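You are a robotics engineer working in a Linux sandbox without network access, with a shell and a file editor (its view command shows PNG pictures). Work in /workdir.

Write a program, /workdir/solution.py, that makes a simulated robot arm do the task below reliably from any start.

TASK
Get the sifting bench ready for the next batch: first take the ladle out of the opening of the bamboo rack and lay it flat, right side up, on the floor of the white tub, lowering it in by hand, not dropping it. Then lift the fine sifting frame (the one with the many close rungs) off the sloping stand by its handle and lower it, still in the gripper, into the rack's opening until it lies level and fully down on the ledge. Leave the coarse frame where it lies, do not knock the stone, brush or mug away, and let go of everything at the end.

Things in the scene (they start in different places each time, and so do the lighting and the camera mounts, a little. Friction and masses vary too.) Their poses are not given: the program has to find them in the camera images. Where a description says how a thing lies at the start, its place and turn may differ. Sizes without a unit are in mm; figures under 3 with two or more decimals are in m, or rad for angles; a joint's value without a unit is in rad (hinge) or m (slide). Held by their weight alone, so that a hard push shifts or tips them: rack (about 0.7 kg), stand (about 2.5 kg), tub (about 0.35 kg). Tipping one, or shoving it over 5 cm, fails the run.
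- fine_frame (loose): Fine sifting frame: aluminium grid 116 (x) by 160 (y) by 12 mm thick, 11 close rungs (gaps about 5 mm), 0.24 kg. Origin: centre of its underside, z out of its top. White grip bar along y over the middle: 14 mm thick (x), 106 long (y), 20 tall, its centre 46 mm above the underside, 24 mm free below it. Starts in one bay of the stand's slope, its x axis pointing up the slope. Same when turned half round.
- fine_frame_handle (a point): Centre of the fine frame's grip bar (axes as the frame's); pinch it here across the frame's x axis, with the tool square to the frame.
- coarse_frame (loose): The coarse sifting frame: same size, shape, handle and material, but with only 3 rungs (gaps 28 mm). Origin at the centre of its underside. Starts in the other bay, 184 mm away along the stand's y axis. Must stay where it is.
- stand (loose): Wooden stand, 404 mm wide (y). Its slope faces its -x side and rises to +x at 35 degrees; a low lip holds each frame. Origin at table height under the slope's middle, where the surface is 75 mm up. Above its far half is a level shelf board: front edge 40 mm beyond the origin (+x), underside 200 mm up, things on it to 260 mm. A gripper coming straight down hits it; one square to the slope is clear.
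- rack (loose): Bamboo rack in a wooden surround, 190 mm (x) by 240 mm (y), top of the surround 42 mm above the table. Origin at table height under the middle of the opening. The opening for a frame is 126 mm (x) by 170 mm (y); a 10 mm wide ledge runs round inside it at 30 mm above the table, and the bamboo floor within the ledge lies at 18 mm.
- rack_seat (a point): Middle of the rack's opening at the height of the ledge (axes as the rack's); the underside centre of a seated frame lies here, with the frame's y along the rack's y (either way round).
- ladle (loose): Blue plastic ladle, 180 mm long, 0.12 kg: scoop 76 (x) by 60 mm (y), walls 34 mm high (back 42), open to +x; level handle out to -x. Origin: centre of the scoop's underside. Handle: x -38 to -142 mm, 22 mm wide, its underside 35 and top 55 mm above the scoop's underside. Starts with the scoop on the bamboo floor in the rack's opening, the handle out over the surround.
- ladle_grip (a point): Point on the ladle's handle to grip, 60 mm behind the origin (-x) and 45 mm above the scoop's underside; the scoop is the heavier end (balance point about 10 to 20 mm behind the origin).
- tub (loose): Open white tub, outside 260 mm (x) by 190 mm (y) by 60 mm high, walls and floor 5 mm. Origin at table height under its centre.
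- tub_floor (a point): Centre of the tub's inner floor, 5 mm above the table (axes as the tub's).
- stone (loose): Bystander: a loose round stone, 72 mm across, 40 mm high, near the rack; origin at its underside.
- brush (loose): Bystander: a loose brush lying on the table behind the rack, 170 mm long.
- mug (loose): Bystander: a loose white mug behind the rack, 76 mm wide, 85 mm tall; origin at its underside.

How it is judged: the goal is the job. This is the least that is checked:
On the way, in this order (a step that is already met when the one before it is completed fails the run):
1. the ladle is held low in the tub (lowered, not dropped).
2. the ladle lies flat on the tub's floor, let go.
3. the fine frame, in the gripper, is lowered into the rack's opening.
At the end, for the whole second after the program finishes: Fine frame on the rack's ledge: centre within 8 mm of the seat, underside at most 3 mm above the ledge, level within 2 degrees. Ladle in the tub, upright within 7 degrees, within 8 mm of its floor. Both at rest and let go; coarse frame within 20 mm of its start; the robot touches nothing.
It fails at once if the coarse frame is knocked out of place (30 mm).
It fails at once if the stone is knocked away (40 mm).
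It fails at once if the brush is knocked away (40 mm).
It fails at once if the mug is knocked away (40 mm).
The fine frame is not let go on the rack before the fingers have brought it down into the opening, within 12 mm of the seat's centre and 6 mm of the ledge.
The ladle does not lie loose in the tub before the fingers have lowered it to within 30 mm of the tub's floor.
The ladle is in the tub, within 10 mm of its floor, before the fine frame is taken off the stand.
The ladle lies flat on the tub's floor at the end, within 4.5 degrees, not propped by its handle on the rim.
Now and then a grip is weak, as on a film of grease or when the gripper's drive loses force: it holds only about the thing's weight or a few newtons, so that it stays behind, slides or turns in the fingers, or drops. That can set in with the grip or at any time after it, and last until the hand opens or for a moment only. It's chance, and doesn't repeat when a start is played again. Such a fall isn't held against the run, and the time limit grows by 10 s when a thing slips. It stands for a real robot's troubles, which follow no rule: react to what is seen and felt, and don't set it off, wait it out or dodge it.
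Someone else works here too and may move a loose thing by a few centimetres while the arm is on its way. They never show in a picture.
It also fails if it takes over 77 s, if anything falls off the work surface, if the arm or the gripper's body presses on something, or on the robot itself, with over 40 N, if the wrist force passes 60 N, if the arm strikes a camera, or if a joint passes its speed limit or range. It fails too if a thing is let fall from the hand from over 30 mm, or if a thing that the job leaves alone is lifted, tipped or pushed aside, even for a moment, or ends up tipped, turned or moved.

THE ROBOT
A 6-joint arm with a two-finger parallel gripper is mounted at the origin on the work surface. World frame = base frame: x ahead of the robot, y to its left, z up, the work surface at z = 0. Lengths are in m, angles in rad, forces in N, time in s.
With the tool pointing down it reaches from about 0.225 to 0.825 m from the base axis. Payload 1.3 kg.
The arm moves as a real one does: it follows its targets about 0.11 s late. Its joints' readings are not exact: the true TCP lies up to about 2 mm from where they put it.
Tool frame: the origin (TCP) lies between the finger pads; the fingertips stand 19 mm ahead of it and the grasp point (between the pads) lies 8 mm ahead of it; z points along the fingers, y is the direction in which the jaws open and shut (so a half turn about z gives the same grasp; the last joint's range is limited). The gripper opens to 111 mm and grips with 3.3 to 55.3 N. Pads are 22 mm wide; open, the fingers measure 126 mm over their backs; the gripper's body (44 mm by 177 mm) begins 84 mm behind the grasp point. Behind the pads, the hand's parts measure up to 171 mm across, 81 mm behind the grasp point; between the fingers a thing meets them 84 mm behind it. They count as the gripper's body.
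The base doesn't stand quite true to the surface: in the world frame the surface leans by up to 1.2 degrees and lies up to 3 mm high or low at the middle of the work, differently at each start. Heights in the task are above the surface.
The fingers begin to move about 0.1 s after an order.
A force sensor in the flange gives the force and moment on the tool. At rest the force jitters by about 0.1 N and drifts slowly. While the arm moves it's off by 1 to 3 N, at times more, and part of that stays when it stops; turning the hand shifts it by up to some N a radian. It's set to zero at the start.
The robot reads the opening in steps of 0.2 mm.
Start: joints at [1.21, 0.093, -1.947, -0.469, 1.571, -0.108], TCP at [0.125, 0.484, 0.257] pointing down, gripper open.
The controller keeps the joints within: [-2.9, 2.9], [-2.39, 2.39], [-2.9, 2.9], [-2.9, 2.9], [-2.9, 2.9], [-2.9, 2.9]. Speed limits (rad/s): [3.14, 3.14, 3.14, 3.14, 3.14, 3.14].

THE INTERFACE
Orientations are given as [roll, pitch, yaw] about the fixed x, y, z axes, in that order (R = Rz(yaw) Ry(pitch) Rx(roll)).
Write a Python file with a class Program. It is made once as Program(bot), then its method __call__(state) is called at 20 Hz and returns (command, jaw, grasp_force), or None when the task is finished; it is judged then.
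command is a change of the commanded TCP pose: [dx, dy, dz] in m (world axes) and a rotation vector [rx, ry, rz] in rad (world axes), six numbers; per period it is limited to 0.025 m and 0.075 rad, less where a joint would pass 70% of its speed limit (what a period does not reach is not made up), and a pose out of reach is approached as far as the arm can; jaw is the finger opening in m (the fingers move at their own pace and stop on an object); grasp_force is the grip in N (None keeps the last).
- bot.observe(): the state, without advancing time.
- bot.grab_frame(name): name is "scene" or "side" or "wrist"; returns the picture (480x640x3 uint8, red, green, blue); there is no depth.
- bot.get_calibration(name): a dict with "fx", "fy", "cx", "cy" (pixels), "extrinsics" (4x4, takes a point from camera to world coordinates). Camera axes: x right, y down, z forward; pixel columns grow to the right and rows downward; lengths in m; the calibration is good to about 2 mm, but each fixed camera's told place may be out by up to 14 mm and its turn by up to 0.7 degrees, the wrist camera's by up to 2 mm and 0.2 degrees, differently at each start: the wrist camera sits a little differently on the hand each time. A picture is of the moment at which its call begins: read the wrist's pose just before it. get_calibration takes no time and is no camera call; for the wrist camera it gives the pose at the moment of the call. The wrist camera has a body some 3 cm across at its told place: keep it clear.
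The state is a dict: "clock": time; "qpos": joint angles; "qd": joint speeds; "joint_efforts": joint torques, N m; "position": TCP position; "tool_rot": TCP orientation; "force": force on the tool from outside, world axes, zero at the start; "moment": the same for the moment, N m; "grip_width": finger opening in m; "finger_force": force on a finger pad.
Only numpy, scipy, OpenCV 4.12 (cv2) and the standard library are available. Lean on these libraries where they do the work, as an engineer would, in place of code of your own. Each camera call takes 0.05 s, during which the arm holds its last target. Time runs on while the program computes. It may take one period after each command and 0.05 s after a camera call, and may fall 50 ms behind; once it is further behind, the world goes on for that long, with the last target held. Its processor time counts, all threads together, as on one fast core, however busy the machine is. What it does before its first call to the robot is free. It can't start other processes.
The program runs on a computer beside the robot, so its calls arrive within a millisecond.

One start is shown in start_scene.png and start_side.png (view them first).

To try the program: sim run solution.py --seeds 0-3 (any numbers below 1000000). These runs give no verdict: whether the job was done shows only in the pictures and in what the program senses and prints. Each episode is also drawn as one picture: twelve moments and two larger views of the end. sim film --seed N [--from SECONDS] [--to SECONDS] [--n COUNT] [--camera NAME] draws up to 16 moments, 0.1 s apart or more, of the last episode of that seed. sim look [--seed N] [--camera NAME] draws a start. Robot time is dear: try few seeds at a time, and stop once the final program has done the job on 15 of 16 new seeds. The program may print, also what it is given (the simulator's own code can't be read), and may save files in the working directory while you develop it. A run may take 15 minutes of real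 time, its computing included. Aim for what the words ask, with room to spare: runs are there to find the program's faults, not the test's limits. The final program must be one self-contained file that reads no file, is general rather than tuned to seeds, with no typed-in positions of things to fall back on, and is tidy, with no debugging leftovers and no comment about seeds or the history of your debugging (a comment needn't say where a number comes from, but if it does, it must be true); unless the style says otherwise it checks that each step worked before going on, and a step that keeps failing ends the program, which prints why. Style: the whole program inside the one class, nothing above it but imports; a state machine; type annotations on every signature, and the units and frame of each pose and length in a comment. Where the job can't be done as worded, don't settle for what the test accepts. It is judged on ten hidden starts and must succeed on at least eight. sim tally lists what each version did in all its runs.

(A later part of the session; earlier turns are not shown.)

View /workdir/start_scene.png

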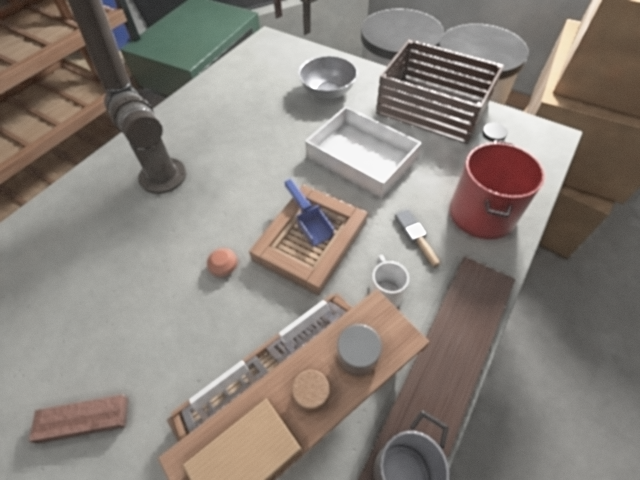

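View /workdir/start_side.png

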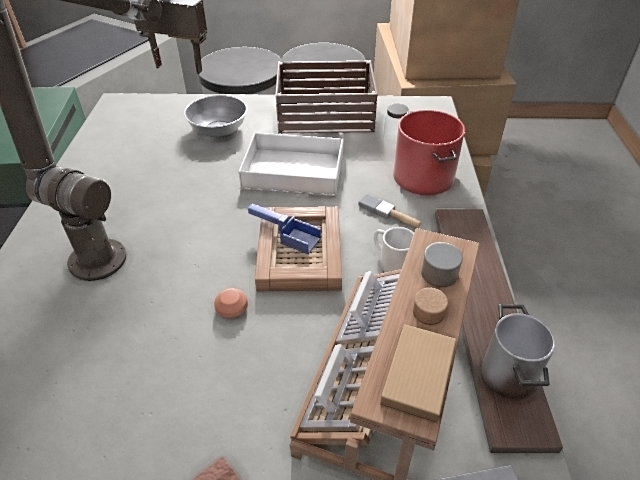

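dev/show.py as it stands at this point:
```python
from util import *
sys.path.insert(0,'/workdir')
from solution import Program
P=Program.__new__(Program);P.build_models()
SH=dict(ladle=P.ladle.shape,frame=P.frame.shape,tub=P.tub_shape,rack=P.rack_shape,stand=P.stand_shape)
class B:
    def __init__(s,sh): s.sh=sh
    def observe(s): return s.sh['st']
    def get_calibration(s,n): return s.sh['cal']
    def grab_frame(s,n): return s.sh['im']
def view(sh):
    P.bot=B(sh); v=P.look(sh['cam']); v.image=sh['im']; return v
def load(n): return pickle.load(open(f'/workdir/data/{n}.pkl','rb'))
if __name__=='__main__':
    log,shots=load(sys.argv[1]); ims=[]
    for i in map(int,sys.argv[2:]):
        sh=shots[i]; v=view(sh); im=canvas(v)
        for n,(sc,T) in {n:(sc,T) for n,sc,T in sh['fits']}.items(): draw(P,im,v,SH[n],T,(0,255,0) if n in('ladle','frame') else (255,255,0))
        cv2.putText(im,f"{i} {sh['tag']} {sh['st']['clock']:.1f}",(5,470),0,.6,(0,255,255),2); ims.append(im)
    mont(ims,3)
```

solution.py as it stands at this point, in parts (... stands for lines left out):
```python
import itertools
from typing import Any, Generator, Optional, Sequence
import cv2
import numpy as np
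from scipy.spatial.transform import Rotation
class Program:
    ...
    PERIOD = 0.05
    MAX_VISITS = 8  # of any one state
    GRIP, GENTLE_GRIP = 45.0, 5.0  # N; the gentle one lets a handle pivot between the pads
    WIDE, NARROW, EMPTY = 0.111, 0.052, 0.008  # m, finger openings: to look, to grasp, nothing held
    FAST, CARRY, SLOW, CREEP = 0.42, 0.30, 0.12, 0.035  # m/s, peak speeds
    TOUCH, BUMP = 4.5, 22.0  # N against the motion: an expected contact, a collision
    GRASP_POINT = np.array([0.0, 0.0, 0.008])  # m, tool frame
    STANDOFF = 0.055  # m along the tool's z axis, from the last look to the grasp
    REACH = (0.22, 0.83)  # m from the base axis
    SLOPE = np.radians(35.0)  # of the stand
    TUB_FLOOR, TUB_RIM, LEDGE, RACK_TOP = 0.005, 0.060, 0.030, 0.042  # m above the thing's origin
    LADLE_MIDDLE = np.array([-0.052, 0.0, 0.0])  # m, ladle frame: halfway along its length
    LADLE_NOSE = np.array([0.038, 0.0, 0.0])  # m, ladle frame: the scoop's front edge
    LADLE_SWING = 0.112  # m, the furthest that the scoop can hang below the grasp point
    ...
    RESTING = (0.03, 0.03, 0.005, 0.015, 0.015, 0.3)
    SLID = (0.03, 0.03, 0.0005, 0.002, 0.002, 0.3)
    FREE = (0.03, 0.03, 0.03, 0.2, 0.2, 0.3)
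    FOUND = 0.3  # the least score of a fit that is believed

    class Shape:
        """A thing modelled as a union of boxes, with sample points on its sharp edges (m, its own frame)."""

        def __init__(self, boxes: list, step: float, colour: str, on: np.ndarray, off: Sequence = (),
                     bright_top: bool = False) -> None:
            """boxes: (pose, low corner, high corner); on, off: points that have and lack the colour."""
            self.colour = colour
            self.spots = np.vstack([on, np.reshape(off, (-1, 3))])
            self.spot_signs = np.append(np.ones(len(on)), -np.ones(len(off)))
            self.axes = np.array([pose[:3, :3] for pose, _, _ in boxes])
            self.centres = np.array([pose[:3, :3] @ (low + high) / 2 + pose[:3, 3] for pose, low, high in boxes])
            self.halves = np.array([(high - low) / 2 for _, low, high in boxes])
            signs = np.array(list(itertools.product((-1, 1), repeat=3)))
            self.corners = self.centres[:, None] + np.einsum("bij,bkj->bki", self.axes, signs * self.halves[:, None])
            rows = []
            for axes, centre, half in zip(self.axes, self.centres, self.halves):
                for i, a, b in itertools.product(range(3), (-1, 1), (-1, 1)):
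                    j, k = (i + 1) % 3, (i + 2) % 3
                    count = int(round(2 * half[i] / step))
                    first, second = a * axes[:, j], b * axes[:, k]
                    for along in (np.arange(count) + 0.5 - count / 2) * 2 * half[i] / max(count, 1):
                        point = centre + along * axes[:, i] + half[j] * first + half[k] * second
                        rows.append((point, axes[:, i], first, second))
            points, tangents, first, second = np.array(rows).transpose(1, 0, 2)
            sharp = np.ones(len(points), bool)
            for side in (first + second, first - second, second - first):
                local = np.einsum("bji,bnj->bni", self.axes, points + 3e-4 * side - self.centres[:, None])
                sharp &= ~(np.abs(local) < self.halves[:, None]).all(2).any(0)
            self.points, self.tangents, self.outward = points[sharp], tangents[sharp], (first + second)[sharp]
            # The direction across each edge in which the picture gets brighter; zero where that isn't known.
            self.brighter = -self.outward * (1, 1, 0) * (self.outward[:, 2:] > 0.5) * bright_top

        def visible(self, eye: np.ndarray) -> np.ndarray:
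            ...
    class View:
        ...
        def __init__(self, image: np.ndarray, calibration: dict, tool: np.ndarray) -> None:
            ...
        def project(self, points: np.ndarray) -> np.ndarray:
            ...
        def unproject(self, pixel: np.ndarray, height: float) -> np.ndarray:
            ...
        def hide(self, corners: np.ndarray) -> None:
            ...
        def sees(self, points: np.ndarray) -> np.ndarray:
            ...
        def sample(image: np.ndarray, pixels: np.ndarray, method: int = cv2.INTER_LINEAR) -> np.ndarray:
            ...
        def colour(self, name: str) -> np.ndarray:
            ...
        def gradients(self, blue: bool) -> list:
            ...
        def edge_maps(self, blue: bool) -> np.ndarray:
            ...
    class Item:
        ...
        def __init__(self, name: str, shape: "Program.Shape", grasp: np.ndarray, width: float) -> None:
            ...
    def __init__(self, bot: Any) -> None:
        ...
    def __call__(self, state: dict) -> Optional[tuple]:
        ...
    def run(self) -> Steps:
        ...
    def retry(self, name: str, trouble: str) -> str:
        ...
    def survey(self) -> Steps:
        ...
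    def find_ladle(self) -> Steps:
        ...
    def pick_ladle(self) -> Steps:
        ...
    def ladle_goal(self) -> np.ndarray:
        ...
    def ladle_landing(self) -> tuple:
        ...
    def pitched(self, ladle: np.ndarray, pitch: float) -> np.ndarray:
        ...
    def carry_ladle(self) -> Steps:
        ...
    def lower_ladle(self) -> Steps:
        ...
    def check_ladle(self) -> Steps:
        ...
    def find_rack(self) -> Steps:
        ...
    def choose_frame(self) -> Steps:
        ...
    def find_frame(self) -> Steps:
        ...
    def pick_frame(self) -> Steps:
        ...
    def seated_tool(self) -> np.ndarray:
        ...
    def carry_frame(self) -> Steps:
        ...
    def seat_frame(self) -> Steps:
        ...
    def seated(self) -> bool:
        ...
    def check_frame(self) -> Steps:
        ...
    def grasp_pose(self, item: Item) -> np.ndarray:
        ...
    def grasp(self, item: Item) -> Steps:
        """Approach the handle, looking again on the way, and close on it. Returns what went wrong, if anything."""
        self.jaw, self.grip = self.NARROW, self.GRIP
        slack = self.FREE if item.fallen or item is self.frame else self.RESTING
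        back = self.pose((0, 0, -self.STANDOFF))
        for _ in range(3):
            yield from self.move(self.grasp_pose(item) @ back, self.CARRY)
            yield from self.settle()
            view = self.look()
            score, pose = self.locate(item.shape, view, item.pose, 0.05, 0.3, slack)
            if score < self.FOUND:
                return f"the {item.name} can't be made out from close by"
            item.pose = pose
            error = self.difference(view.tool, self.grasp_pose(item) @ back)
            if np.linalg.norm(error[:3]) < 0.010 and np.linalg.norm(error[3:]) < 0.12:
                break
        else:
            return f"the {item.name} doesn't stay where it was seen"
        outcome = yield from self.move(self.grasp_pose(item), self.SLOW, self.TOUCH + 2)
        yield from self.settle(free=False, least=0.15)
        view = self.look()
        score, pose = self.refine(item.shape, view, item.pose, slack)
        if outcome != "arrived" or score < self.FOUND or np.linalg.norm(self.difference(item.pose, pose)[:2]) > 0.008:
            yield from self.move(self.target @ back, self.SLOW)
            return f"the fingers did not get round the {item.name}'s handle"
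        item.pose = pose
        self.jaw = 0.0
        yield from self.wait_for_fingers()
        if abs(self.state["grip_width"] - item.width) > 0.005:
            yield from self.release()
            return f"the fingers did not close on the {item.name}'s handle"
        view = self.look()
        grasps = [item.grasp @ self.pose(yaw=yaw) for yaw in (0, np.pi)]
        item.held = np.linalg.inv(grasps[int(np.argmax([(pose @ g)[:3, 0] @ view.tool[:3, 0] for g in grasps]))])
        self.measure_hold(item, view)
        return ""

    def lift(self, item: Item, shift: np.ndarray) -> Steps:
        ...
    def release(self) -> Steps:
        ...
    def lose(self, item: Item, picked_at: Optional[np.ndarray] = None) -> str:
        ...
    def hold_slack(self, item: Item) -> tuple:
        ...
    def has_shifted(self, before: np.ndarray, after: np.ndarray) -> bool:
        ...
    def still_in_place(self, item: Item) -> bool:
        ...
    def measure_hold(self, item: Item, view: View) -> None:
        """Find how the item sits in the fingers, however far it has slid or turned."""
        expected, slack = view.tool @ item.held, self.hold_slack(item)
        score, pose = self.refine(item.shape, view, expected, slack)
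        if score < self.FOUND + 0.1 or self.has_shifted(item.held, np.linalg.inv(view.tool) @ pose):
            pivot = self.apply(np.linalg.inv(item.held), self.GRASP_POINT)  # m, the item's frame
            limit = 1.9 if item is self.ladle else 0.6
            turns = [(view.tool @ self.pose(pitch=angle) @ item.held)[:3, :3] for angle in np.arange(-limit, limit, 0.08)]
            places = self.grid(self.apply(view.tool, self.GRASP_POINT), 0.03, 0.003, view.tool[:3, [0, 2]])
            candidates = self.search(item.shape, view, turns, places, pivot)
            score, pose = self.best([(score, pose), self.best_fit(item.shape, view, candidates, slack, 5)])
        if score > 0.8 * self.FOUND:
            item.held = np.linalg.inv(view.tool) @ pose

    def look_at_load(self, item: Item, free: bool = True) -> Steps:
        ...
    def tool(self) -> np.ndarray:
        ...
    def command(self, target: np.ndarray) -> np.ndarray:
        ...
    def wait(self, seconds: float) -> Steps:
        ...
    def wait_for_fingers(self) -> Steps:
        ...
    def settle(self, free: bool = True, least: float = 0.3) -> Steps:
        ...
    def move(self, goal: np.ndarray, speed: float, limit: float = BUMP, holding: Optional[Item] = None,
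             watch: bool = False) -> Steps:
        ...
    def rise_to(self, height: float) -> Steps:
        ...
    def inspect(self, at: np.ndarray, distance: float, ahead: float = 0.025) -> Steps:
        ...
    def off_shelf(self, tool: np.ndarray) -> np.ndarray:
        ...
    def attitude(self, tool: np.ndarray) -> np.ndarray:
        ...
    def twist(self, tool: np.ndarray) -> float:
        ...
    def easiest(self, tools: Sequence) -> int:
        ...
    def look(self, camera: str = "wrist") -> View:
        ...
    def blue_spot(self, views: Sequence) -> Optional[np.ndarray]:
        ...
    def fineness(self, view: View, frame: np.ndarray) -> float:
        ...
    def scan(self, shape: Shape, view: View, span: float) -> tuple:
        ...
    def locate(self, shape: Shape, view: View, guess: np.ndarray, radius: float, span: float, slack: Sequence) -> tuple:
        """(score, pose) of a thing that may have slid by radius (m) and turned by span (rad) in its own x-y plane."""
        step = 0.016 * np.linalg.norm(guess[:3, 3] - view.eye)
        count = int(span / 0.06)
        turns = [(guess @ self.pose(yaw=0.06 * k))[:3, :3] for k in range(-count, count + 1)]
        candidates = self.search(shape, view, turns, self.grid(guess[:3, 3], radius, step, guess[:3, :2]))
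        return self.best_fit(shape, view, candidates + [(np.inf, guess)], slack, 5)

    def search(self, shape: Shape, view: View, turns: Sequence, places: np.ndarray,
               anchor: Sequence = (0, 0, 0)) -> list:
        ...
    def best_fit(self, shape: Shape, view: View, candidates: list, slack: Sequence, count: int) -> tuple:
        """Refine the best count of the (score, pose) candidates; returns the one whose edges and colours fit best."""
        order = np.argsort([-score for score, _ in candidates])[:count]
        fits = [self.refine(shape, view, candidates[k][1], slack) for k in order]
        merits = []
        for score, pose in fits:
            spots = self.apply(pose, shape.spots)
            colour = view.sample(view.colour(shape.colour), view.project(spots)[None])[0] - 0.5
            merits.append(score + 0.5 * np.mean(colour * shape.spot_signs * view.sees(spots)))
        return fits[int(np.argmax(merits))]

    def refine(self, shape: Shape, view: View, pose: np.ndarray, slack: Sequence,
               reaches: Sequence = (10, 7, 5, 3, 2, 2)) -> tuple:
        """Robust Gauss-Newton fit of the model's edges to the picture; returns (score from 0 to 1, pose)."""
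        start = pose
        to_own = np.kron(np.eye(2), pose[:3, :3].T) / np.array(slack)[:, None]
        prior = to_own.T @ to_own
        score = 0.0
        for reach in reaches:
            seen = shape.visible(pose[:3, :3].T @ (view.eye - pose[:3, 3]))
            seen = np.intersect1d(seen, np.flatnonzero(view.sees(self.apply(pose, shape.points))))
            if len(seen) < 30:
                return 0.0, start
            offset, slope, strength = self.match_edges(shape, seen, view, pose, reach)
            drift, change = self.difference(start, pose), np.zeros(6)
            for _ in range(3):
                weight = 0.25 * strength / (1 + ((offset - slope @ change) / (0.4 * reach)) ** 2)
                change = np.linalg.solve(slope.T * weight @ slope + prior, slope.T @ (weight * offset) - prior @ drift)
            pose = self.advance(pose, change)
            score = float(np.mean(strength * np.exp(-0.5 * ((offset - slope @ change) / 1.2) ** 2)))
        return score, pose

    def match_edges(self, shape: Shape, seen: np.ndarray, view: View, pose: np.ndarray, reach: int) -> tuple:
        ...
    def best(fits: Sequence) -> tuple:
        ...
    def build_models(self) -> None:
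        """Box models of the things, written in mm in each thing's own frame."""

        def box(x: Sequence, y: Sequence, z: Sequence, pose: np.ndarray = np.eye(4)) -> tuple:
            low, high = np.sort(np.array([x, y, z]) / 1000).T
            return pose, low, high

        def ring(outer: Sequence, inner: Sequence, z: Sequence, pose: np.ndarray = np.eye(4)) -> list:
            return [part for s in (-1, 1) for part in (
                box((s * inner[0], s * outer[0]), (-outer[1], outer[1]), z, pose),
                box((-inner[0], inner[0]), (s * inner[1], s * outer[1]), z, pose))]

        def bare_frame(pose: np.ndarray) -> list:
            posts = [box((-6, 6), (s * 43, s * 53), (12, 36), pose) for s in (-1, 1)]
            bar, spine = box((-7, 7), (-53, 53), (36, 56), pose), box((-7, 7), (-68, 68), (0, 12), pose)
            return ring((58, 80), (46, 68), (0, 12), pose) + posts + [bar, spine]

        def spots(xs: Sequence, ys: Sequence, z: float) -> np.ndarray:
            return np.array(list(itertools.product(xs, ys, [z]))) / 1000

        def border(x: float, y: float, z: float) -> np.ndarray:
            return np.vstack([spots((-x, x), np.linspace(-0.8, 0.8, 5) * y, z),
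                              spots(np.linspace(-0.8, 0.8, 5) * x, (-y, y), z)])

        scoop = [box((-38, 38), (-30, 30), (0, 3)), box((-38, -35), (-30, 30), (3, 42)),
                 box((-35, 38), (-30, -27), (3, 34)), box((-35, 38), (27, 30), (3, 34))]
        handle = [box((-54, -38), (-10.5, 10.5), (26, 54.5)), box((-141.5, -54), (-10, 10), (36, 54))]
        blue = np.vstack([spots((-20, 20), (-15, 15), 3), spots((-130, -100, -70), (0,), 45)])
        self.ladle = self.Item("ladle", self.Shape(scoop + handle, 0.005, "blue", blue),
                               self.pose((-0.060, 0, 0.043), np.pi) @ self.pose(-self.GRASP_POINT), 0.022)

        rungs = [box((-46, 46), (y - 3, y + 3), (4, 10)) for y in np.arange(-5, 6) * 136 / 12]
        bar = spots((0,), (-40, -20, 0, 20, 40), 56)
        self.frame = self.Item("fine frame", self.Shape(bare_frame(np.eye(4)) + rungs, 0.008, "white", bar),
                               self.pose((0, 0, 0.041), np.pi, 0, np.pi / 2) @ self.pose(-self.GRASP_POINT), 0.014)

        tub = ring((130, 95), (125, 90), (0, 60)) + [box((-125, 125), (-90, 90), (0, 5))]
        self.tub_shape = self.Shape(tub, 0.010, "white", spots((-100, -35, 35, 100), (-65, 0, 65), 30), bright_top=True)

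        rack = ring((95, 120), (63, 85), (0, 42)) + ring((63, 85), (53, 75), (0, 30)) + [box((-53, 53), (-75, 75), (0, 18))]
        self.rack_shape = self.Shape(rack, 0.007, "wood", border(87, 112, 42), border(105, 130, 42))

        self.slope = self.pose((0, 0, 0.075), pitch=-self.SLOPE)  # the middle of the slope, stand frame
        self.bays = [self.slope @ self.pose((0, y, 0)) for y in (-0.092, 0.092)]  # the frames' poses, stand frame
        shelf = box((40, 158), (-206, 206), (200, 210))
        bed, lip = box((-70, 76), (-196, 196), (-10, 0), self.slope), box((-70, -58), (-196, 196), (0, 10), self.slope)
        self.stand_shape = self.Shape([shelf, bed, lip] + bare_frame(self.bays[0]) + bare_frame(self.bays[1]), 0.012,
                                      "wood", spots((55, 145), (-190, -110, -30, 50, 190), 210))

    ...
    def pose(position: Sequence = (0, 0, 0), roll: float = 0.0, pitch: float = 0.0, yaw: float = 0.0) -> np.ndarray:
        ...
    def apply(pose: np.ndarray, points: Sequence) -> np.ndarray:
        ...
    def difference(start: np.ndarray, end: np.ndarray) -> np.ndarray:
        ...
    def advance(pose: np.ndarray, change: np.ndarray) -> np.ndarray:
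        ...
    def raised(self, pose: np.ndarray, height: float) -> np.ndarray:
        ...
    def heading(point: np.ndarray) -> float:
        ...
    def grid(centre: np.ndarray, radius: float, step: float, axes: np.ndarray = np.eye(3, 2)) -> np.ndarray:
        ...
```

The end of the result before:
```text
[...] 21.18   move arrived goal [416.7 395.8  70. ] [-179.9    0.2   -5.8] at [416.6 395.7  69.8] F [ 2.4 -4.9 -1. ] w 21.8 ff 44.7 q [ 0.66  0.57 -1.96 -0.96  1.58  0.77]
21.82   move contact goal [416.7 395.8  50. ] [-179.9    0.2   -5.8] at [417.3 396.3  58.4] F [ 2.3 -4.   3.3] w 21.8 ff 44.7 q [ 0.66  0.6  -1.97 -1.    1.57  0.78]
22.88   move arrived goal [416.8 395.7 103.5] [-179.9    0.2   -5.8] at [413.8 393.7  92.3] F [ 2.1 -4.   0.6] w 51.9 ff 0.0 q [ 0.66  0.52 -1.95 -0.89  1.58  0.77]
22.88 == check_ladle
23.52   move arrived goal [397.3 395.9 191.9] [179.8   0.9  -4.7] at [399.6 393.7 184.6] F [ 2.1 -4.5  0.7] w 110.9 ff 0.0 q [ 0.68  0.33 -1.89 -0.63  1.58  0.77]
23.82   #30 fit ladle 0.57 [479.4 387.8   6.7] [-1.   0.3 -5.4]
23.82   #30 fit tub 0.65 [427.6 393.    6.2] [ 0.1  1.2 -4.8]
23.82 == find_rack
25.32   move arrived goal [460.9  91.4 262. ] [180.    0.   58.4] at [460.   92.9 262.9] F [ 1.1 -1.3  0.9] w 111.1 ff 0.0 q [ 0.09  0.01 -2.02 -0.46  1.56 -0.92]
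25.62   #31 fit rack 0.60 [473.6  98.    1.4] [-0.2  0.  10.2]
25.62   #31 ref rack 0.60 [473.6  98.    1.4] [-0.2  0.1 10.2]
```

```bash
cd /workdir; python3 dev/show.py r1 26 33 35; mv m.png a.png;  python3 dev/show.py r3 27 34 36; mv m.png b.png; python3 dev/show.py r6 6 8 22; python3 -c "
import cv2,numpy as np
cv2.imwrite('m.png',np.vstack([cv2.imread(f) for f in ('a.png','b.png','m.png')]))"
python3 - <<'E'
import sys; sys.path.insert(0,'dev')
from show import *
ims=[]
for n,i in (('r1',33),('r1',35),('r3',34),('r3',36)):
    log,shots=load(n); v=view(shots[i]); im=canvas(v,3)
    T=[f for f in shots[i]['fits'] if f[0]=='frame'][-1][2]; draw(P,im,v,SH['frame'],T,k=3); ims.append(im[270:1170,620:1560])
mont(ims,2,'m2.png')
E
```

View /workdir/m.png

View /workdir/m2.png

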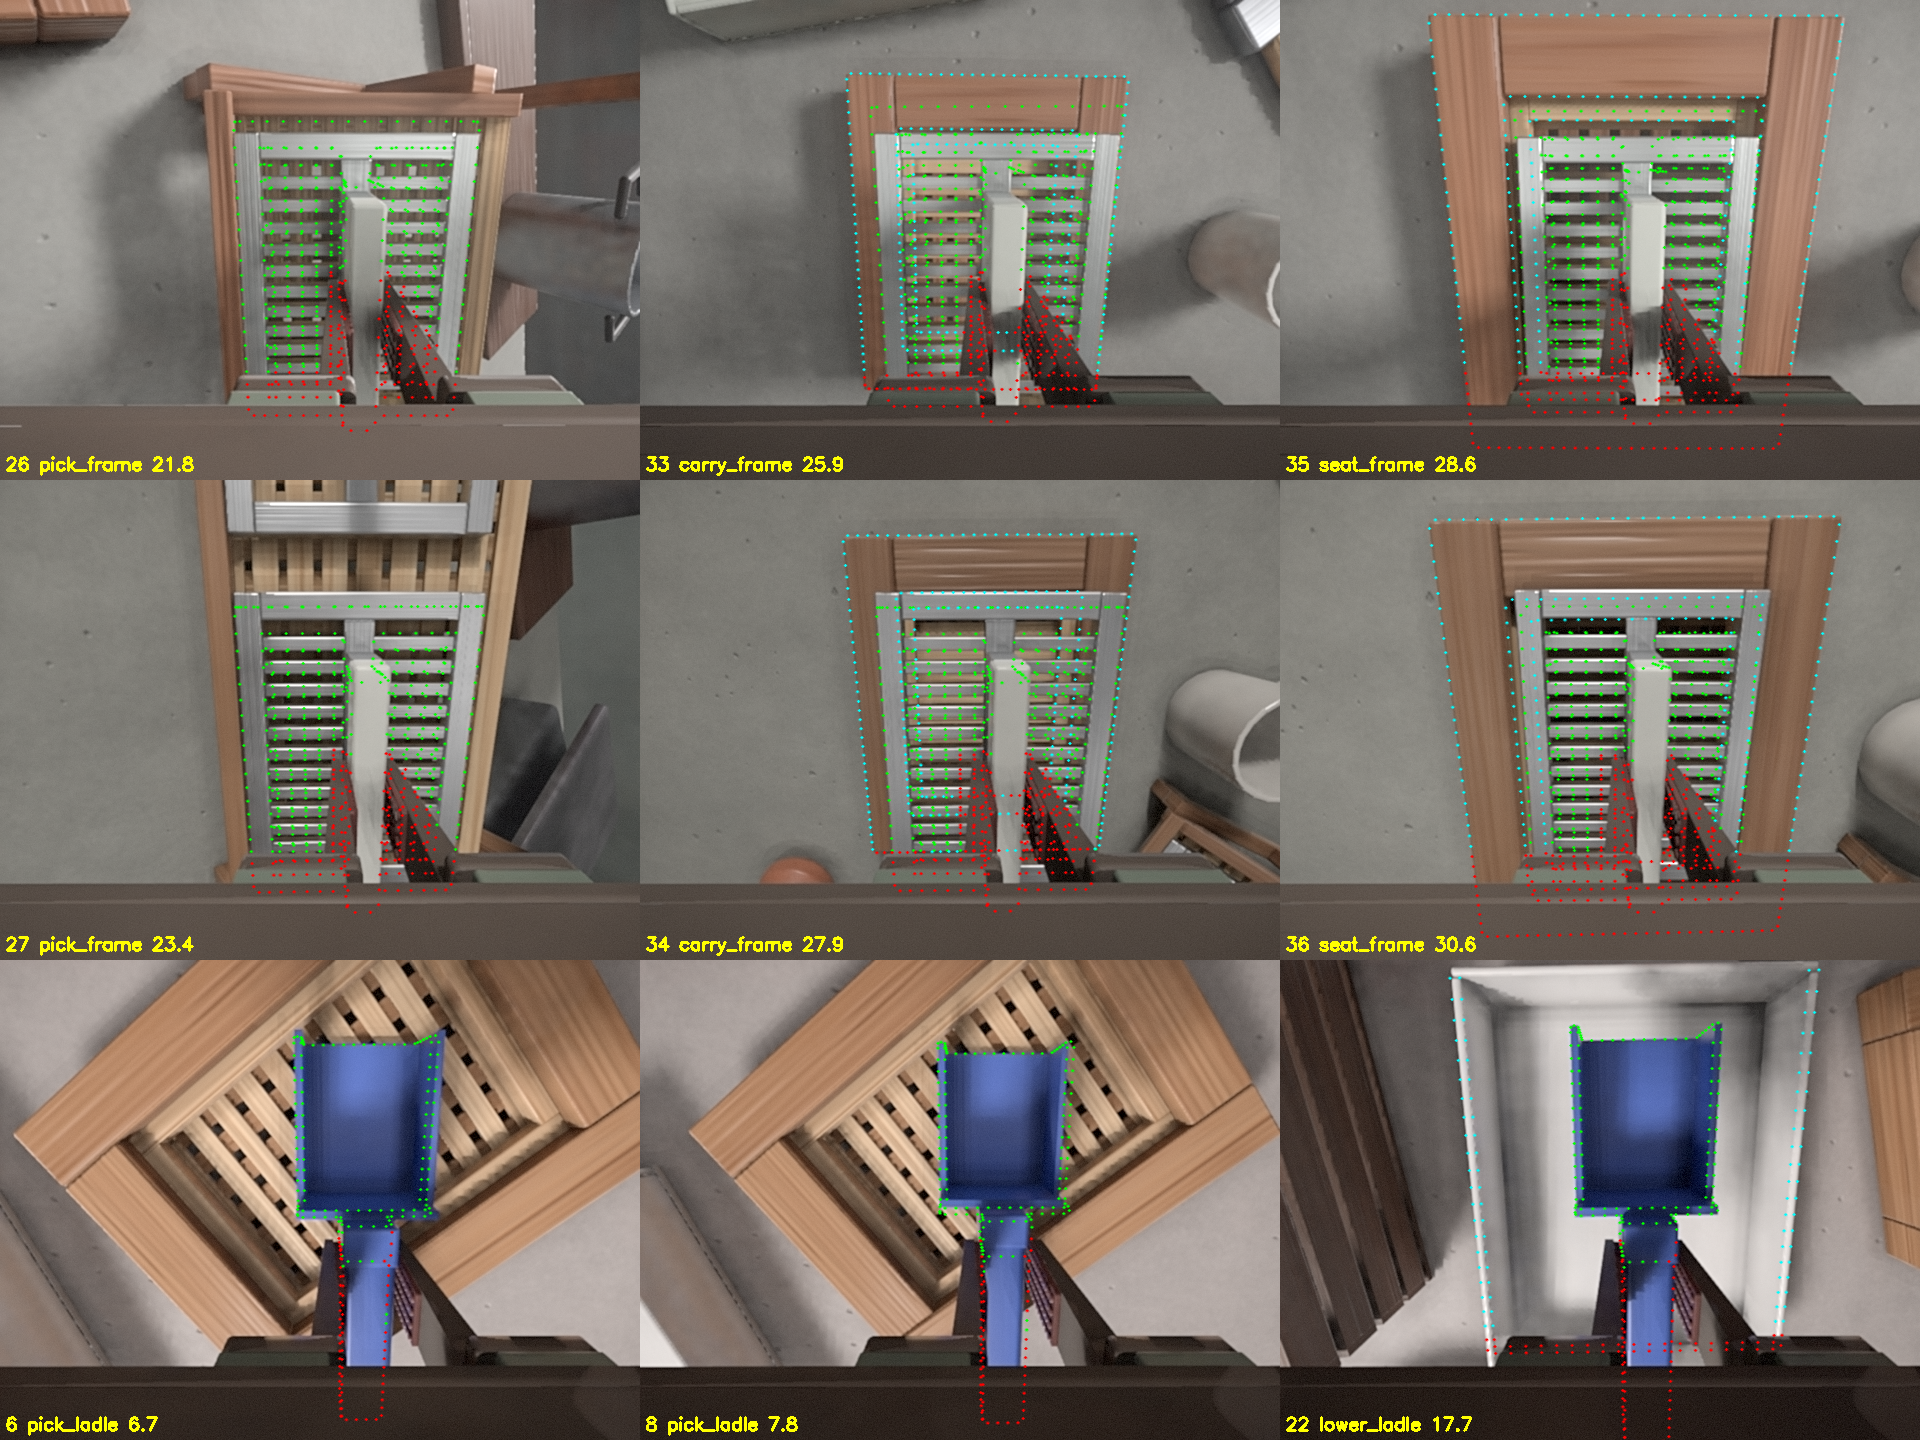

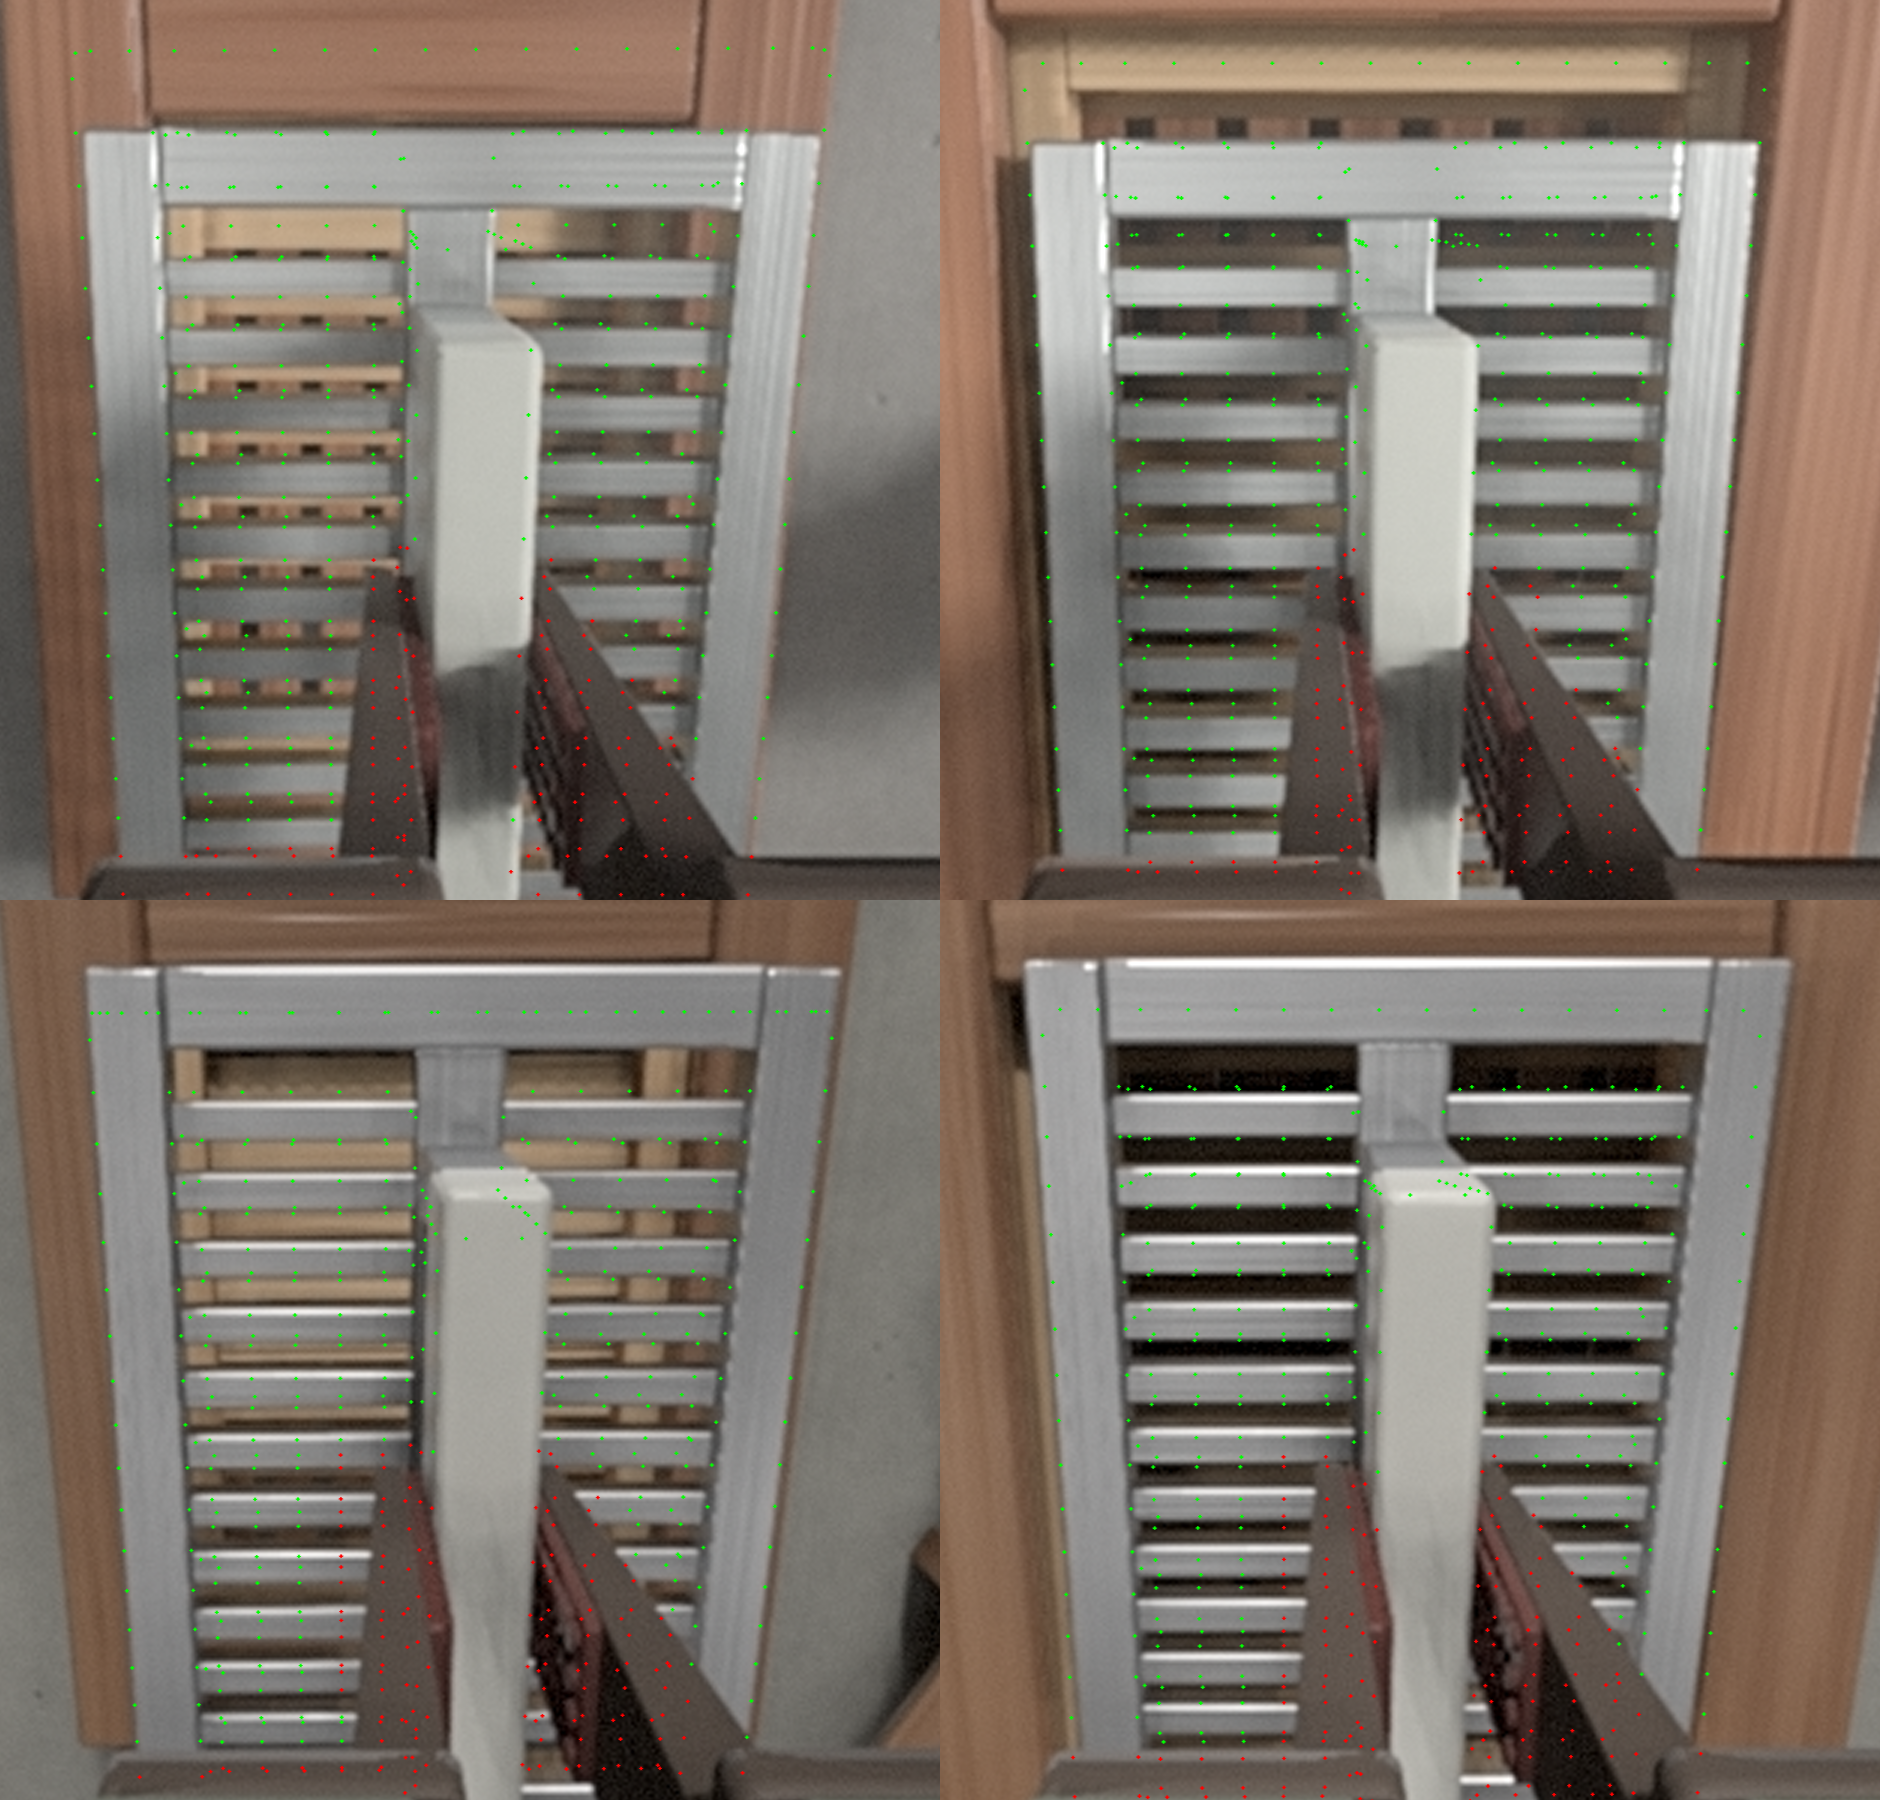

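```bash
cd /workdir; python3 - <<'E'
s=open('solution.py').read()
def rep(a,b,n=1):
    global s
    assert s.count(a)>=1,a
    s=s.replace(a,b)
rep('''        def __init__(self, boxes: list, step: float, colour: str, on: np.ndarray, off: Sequence = (),
                     bright_top: bool = False) -> None:
            """boxes: (pose, low corner, high corner); on, off: points that have and lack the colour."""
            self.colour = colour
''','''        def __init__(self, boxes: list, steps: Sequence, colour: str, on: np.ndarray, off: Sequence = (),
                     lookalikes: Sequence = (), bright_top: bool = False) -> None:
            """boxes: (pose, low corner, high corner); steps: point spacing on edges along a box's x, y, z;
            on, off: points that have and lack the colour; lookalikes: shifts at which edges get mixed up.
            """
            self.colour = colour
            self.lookalikes = [sign * np.array(shift) for shift in lookalikes for sign in (-1, 1)]
''')
rep("2 * half[i] / step))","2 * half[i] / steps[i]))")
rep('''        return self.best_fit(shape, view, candidates + [(np.inf, guess)], slack, 5)
''','''        stayed, moved = self.track(shape, view, guess, slack), self.best_fit(shape, view, candidates, slack, 4)
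        return moved if self.merit(shape, view, moved) > self.merit(shape, view, stayed) + 0.04 else stayed
''')
a=s.index("        fits = [self.refine(shape, view, candidates[k][1], slack) for k in order]"); b=s.index("    def refine(")
s=s[:a]+'''        fits = [self.refine(shape, view, candidates[k][1], slack) for k in order]
        return self.track(shape, view, fits[int(np.argmax([self.merit(shape, view, fit) for fit in fits]))][1], slack)

    def track(self, shape: Shape, view: View, guess: np.ndarray, slack: Sequence) -> tuple:
        """(score, pose) of a thing close to guess, tried also at the shifts where its edges look alike."""
        fits = [self.refine(shape, view, guess, slack)]
        fits += [self.refine(shape, view, fits[0][1] @ self.pose(shift), slack, (5, 3, 2, 2)) for shift in shape.lookalikes]
        return fits[int(np.argmax([self.merit(shape, view, fit) for fit in fits]))]

    def merit(self, shape: Shape, view: View, fit: tuple) -> float:
        """The score of a (score, pose) fit, raised or lowered by how well the colours agree."""
        spots = self.apply(fit[1], shape.spots)
        colour = view.sample(view.colour(shape.colour), view.project(spots)[None])[0] - 0.5
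        return float(fit[0] + 0.5 * np.mean(colour * shape.spot_signs * view.sees(spots)))

'''+s[b:]
rep("self.Shape(scoop + handle, 0.005, \"blue\", blue),","self.Shape(scoop + handle, (0.005,) * 3, \"blue\", blue, lookalikes=[(0, 0.003, 0), (0, 0, 0.008)]),")
rep('''        rungs = [box((-46, 46), (y - 3, y + 3), (4, 10)) for y in np.arange(-5, 6) * 136 / 12]
''','')
rep("self.Shape(bare_frame(np.eye(4)) + rungs, 0.008, \"white\", bar),","self.Shape(bare_frame(np.eye(4)), (0.003, 0.006, 0.008), \"white\", bar, lookalikes=[(0, 0.004, 0), (0, 0.008, 0), (0, 0.012, 0), (0, 0.016, 0)]),")
rep("self.Shape(tub, 0.010,","self.Shape(tub, (0.010, 0.007, 0.010),")
rep("self.Shape(rack, 0.007,","self.Shape(rack, (0.006,) * 3,")
rep("self.bays[1]), 0.012,","self.bays[1]), (0.008, 0.012, 0.012),")
rep("score, pose = self.refine(item.shape, view, item.pose, slack)","score, pose = self.track(item.shape, view, item.pose, slack)")
rep("score, pose = self.refine(item.shape, view, expected, slack)","score, pose = self.track(item.shape, view, expected, slack)")
open('solution.py','w').write(s)
E
cat > dev/b1.py <<'E'
from show import *
rng=np.random.default_rng(0)
what=sys.argv[1]
for n in sys.argv[2:]:
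    log,shots=load(n)
    for i,sh in enumerate(shots[:48]):
        F=[f for f in sh['fits'] if f[0]==what]
        if not F or sh['cam']!='wrist': continue
        if what in('frame','ladle') and sh['st']['grip_width']<.03 and i%3: continue
        v=view(sh); T0=F[-1][2]; res=[]; t=time.process_time()
        for o in sh['fits']:
            if what in('tub','rack') and o[0] in('ladle','frame'): v.hide(P.apply(o[2],SH[o[0]].corners))
        for k in range(8):
            if what in('frame','ladle') and sh['st']['grip_width']<.03:
                it=getattr(P,what)
                d=P.pose((0,rng.uniform(-.012,.012),rng.uniform(-.004,.004)),roll=rng.uniform(-.08,.08)) if what=='frame' else P.pose((rng.uniform(-.004,.004),rng.uniform(-.002,.002),rng.uniform(-.004,.004)),pitch=rng.uniform(-.08,.08))
                it.held=np.linalg.inv(v.tool)@T0@d; P.measure_hold(it,v); T=v.tool@it.held; sc=P.refine(it.shape,v,T,P.hold_slack(it),(2,))[0]
            else:
                d=P.pose((*rng.uniform(-.04,.04,2),0),yaw=rng.uniform(-.2,.2))
                sc,T=P.locate(SH[what],v,T0@d,.06,.3,P.FREE if what=='frame' else P.SLID if what=='rack' else P.RESTING)
            e=np.linalg.inv(T0)@T; res.append([sc,*(e[:3,3]*1000),*Ro.from_matrix(e[:3,:3]).as_rotvec(degrees=True)])
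        res=np.array(res); print(n,i,sh['tag'],'med',np.median(res,0).round(2),'range',np.ptp(res,0).round(1),round((time.process_time()-t)/8,3), '<<<<' if np.ptp(res,0)[1:3].max()>2.5 else '')
E
OMP_NUM_THREADS=1 python3 dev/b1.py frame r0 r1 r2 r3 r4 r5 r6
```

```text
r0 24 pick_frame med [ 0.59  0.65  0.29  2.07  1.36 -1.07 -0.1 ] range [0.  1.3 0.5 5.5 2.9 2.4 0. ] 0.109 
r0 25 pick_frame med [ 0.44  0.05 36.51 -0.54  0.08  0.24 -0.04] range [ 0.1  9.2 36.7 22.1  0.3  6.9  0.2] 0.114 <<<<
r0 27 pick_frame med [ 0.57  0.62 -0.07 -0.93  0.8  -1.25  0.02] range [0.1 1.1 0.2 5.2 1.7 1.7 0.2] 0.074 
r0 30 pick_frame med [ 0.51  0.03  0.68 -2.24  2.4  -0.83 -0.13] range [0.  0.1 0.4 0.9 2.5 1.  0.2] 0.082 
r0 33 carry_frame med [ 0.55 -0.18  0.01  0.43 -0.05 -0.35 -0.03] range [0.1 0.2 1.7 1.2 3.6 0.7 0.9] 0.086 
r0 36 check_frame med [ 0.62  0.05 -0.09 -0.46 -0.07  0.04 -0.01] range [0.  0.8 0.8 5.2 3.5 1.3 0.2] 0.115 
r1 24 pick_frame med [ 0.53  0.17  0.27 -0.21 -0.08 -0.5  -0.08] range [ 0.1  0.2 20.7  0.6  1.6  1.2  0.1] 0.104 <<<<
r1 25 pick_frame med [ 0.38  0.21 21.05  0.22  0.23 -0.41 -0.06] range [ 0.1  9.9 43.7 22.7  5.2  6.5  0.2] 0.108 <<<<
r1 27 pick_frame med [ 0.55  0.16 -5.5  -0.87 -0.26 -0.3  -0.38] range [0.  0.1 0.3 0.7 2.  0.2 0.1] 0.067 
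r1 30 pick_frame med [ 0.52  0.28 -5.38  1.21 -0.42 -0.61 -0.17] range [ 0.1  0.4 12.3  2.4  3.2  2.2  0.2] 0.075 <<<<
r1 33 carry_frame med [  0.52   0.16 -12.09  -0.42  -1.47  -0.29  -0.21] range [ 0.1  0.2 12.5  0.4  2.2  2.   0.2] 0.095 <<<<
r1 36 carry_frame med [ 0.45  0.03 -5.02  0.13 -0.25 -0.25 -0.24] range [ 0.1  0.3 30.8  1.2  4.1  2.4  0.8] 0.098 <<<<
r1 39 carry_frame med [  0.51   0.04 -11.64   0.11   0.04  -0.11  -0.02] range [ 0.2  0.2 30.3  1.5  1.4  1.7  0.3] 0.098 <<<<
r1 42 carry_frame med [  0.49  -0.01 -10.64   0.1   -0.81  -0.21  -0.31] range [0.  0.2 1.3 0.9 1.5 1.5 0.3] 0.078 
r1 45 carry_frame med [  0.5    0.06 -11.7    0.21  -0.49  -0.27   0.01] range [0.  0.2 1.3 0.6 1.9 0.3 0.5] 0.099 
r2 25 pick_frame med [ 0.58  0.78 -0.23 -1.81 -0.3  -0.77  0.04] range [0.  1.4 0.9 5.4 3.9 2.3 0.2] 0.115 
r2 26 pick_frame med [ 0.47  0.77 34.98  4.74 -0.33 -1.59  0.03] range [ 0.2  0.4 36.5  6.8  2.8  2.   0.2] 0.116 <<<<
r2 27 pick_frame med [ 0.61  0.08 -0.12  2.03  1.39  0.24  0.14] range [0.  0.6 0.3 2.  2.3 1.5 0.3] 0.088 
r2 30 pick_frame med [ 0.54 -0.24  0.57 -2.38  2.27  0.14 -0.23] range [0.  0.  0.  0.1 0.4 0.1 0. ] 0.064 
r2 33 pick_frame med [ 0.49 -0.09  0.32 -1.27  2.24 -0.15 -0.04] range [0.  0.1 0.2 0.6 1.6 0.1 0.1] 0.082 
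r2 36 seat_frame med [ 0.54 -0.28 -0.02  0.94 -0.31  0.22 -0.11] range [0.  0.3 0.1 1.1 1.3 0.1 0.1] 0.052 
r2 38 check_frame med [ 0.6   0.09 -0.21 -1.05 -0.23 -0.08  0.01] range [0. 0. 0. 0. 0. 0. 0.] 0.121 
r3 25 pick_frame med [ 0.59  1.28 -0.14  6.43  0.57 -2.17 -0.09] range [0.  0.6 0.3 5.5 0.6 1.2 0.2] 0.113 
r3 26 pick_frame med [ 0.41  0.33 24.05  2.49  2.04 -1.   -0.  ] range [ 0.1  0.4 35.4  7.   2.8  2.   0.1] 0.116 <<<<
r3 27 pick_frame med [ 0.55 -0.03  6.12  2.82 -2.34 -0.01 -0.16] range [ 0.1  0.6 21.   4.7  6.1  0.6  0.3] 0.065 <<<<
r3 30 pick_frame med [ 0.49 -0.    6.83 -0.06 -0.63  0.11 -0.16] range [ 0.1  0.1 21.   3.7  4.4  0.4  0.2] 0.094 <<<<
r3 33 pick_frame med [ 0.49 -0.09  6.4   0.57  1.29 -0.4  -0.42] range [0.  0.1 0.8 1.9 4.3 0.4 0.3] 0.064 
r3 36 seat_frame med [ 0.55 -0.53  7.47  3.04  4.11 -0.18  0.04] range [ 0.1  0.4 21.3  3.   7.   0.4  0.2] 0.1 <<<<
r3 39 seat_frame med [ 0.55 -0.23  7.53 -0.08  4.73 -0.07  0.04] range [0.  0.5 0.5 2.7 2.3 0.7 0.1] 0.091 
r3 42 seat_frame med [ 0.55 -0.24  7.75  0.37  5.3  -0.33  0.09] range [0.  0.4 0.6 3.  1.7 0.6 0.1] 0.059 
r3 45 seat_frame med [ 0.55 -0.02  7.92 -1.42  5.94 -0.29  0.08] range [0.  0.2 0.9 3.9 4.3 0.2 0.1] 0.087 
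r4 24 pick_frame med [ 0.58 -0.08  0.03 -0.19 -0.12  0.07 -0.08] range [0.  1.4 0.6 4.7 3.8 1.8 0.2] 0.124 
r4 25 pick_frame med [ 0.49  0.01  6.32  1.19  0.58  0.09 -0.01] range [ 0.1  1.6 20.7  4.2  3.1  2.7  0.6] 0.118 <<<<
r4 27 pick_frame med [ 0.56 -0.07  0.04  1.3  -0.07  0.09 -0.02] range [0.  0.9 0.1 5.4 1.2 1.6 0.1] 0.076 
r4 30 pick_frame med [ 0.53  0.02  0.22 -0.69  0.53 -0.44 -0.09] range [0.  0.  0.  0.1 0.1 0.3 0. ] 0.075 
r4 33 carry_frame med [ 0.5  -0.27  0.05  0.53  0.11 -0.16 -0.03] range [ 0.1  0.3 11.1  2.   3.8  0.7  0.1] 0.058 <<<<
r4 36 check_frame med [ 0.61 -0.02  0.01 -0.49 -0.19  0.03 -0.05] range [0.  0.2 0.5 3.6 2.5 0.2 0. ] 0.129 
r5 24 pick_frame med [ 0.53 -0.03  0.54  0.44  1.77  1.81  0.07] range [ 0.1  5.5 29.1 19.   5.4  4.5  0.2] 0.113 <<<<
r5 25 pick_frame med [ 0.42 -0.17 35.39 -0.9  -0.07 -1.16 -0.34] range [ 0.2  8.9 36.7 20.6  3.2  6.5  0.7] 0.11 <<<<
r5 27 pick_frame med [ 0.56  0.02  0.09 -0.12  0.26  0.83 -0.01] range [0.  0.9 0.2 3.3 1.1 1.2 0.1] 0.072 
r5 30 pick_frame med [ 0.55 -0.02  0.11 -0.49 -0.34 -0.5  -0.21] range [0.  0.1 0.1 0.5 0.8 1.8 0.1] 0.075 
r5 33 carry_frame med [ 0.53  0.12 -0.17  0.99 -1.09  0.25  0.12] range [0.  0.1 0.1 0.8 1.5 0.7 0. ] 0.082 
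r5 36 check_frame med [ 0.63 -0.09  0.32  1.53  1.16  0.09  0.09] range [0.  0.5 0.2 1.9 1.4 0.4 0.2] 0.133 
r6 33 pick_frame med [ 0.56 -0.04  0.03 -0.14 -0.21  0.11 -0.05] range [0.  1.3 0.6 4.2 3.3 2.  0. ] 0.126 
r6 34 pick_frame med [ 0.48  0.07  8.04  0.    0.39 -0.07  0.16] range [ 0.1  0.2 20.4  1.7  5.   0.1  0.4] 0.117 <<<<
r6 36 pick_frame med [ 0.56 -0.05 -0.01 -0.01 -0.32  0.07 -0.03] range [0.  0.1 0.5 3.3 3.7 0.2 0.1] 0.065 
r6 39 pick_frame med [ 0.54  0.    0.21 -0.21 -0.16 -0.09 -0.01] range [0.  0.1 0.  0.4 0.2 1.2 0. ] 0.074 
r6 42 carry_frame med [ 0.54 -0.12 -0.04  0.21  0.12 -0.35 -0.05] range [0. 0. 0. 0. 0. 0. 0.] 0.083 
r6 45 check_frame med [ 0.65  0.06 -0.11 -0.37 -0.16 -0.06 -0.04] range [0.  0.3 0.6 3.9 2.7 0.5 0.2] 0.131
```

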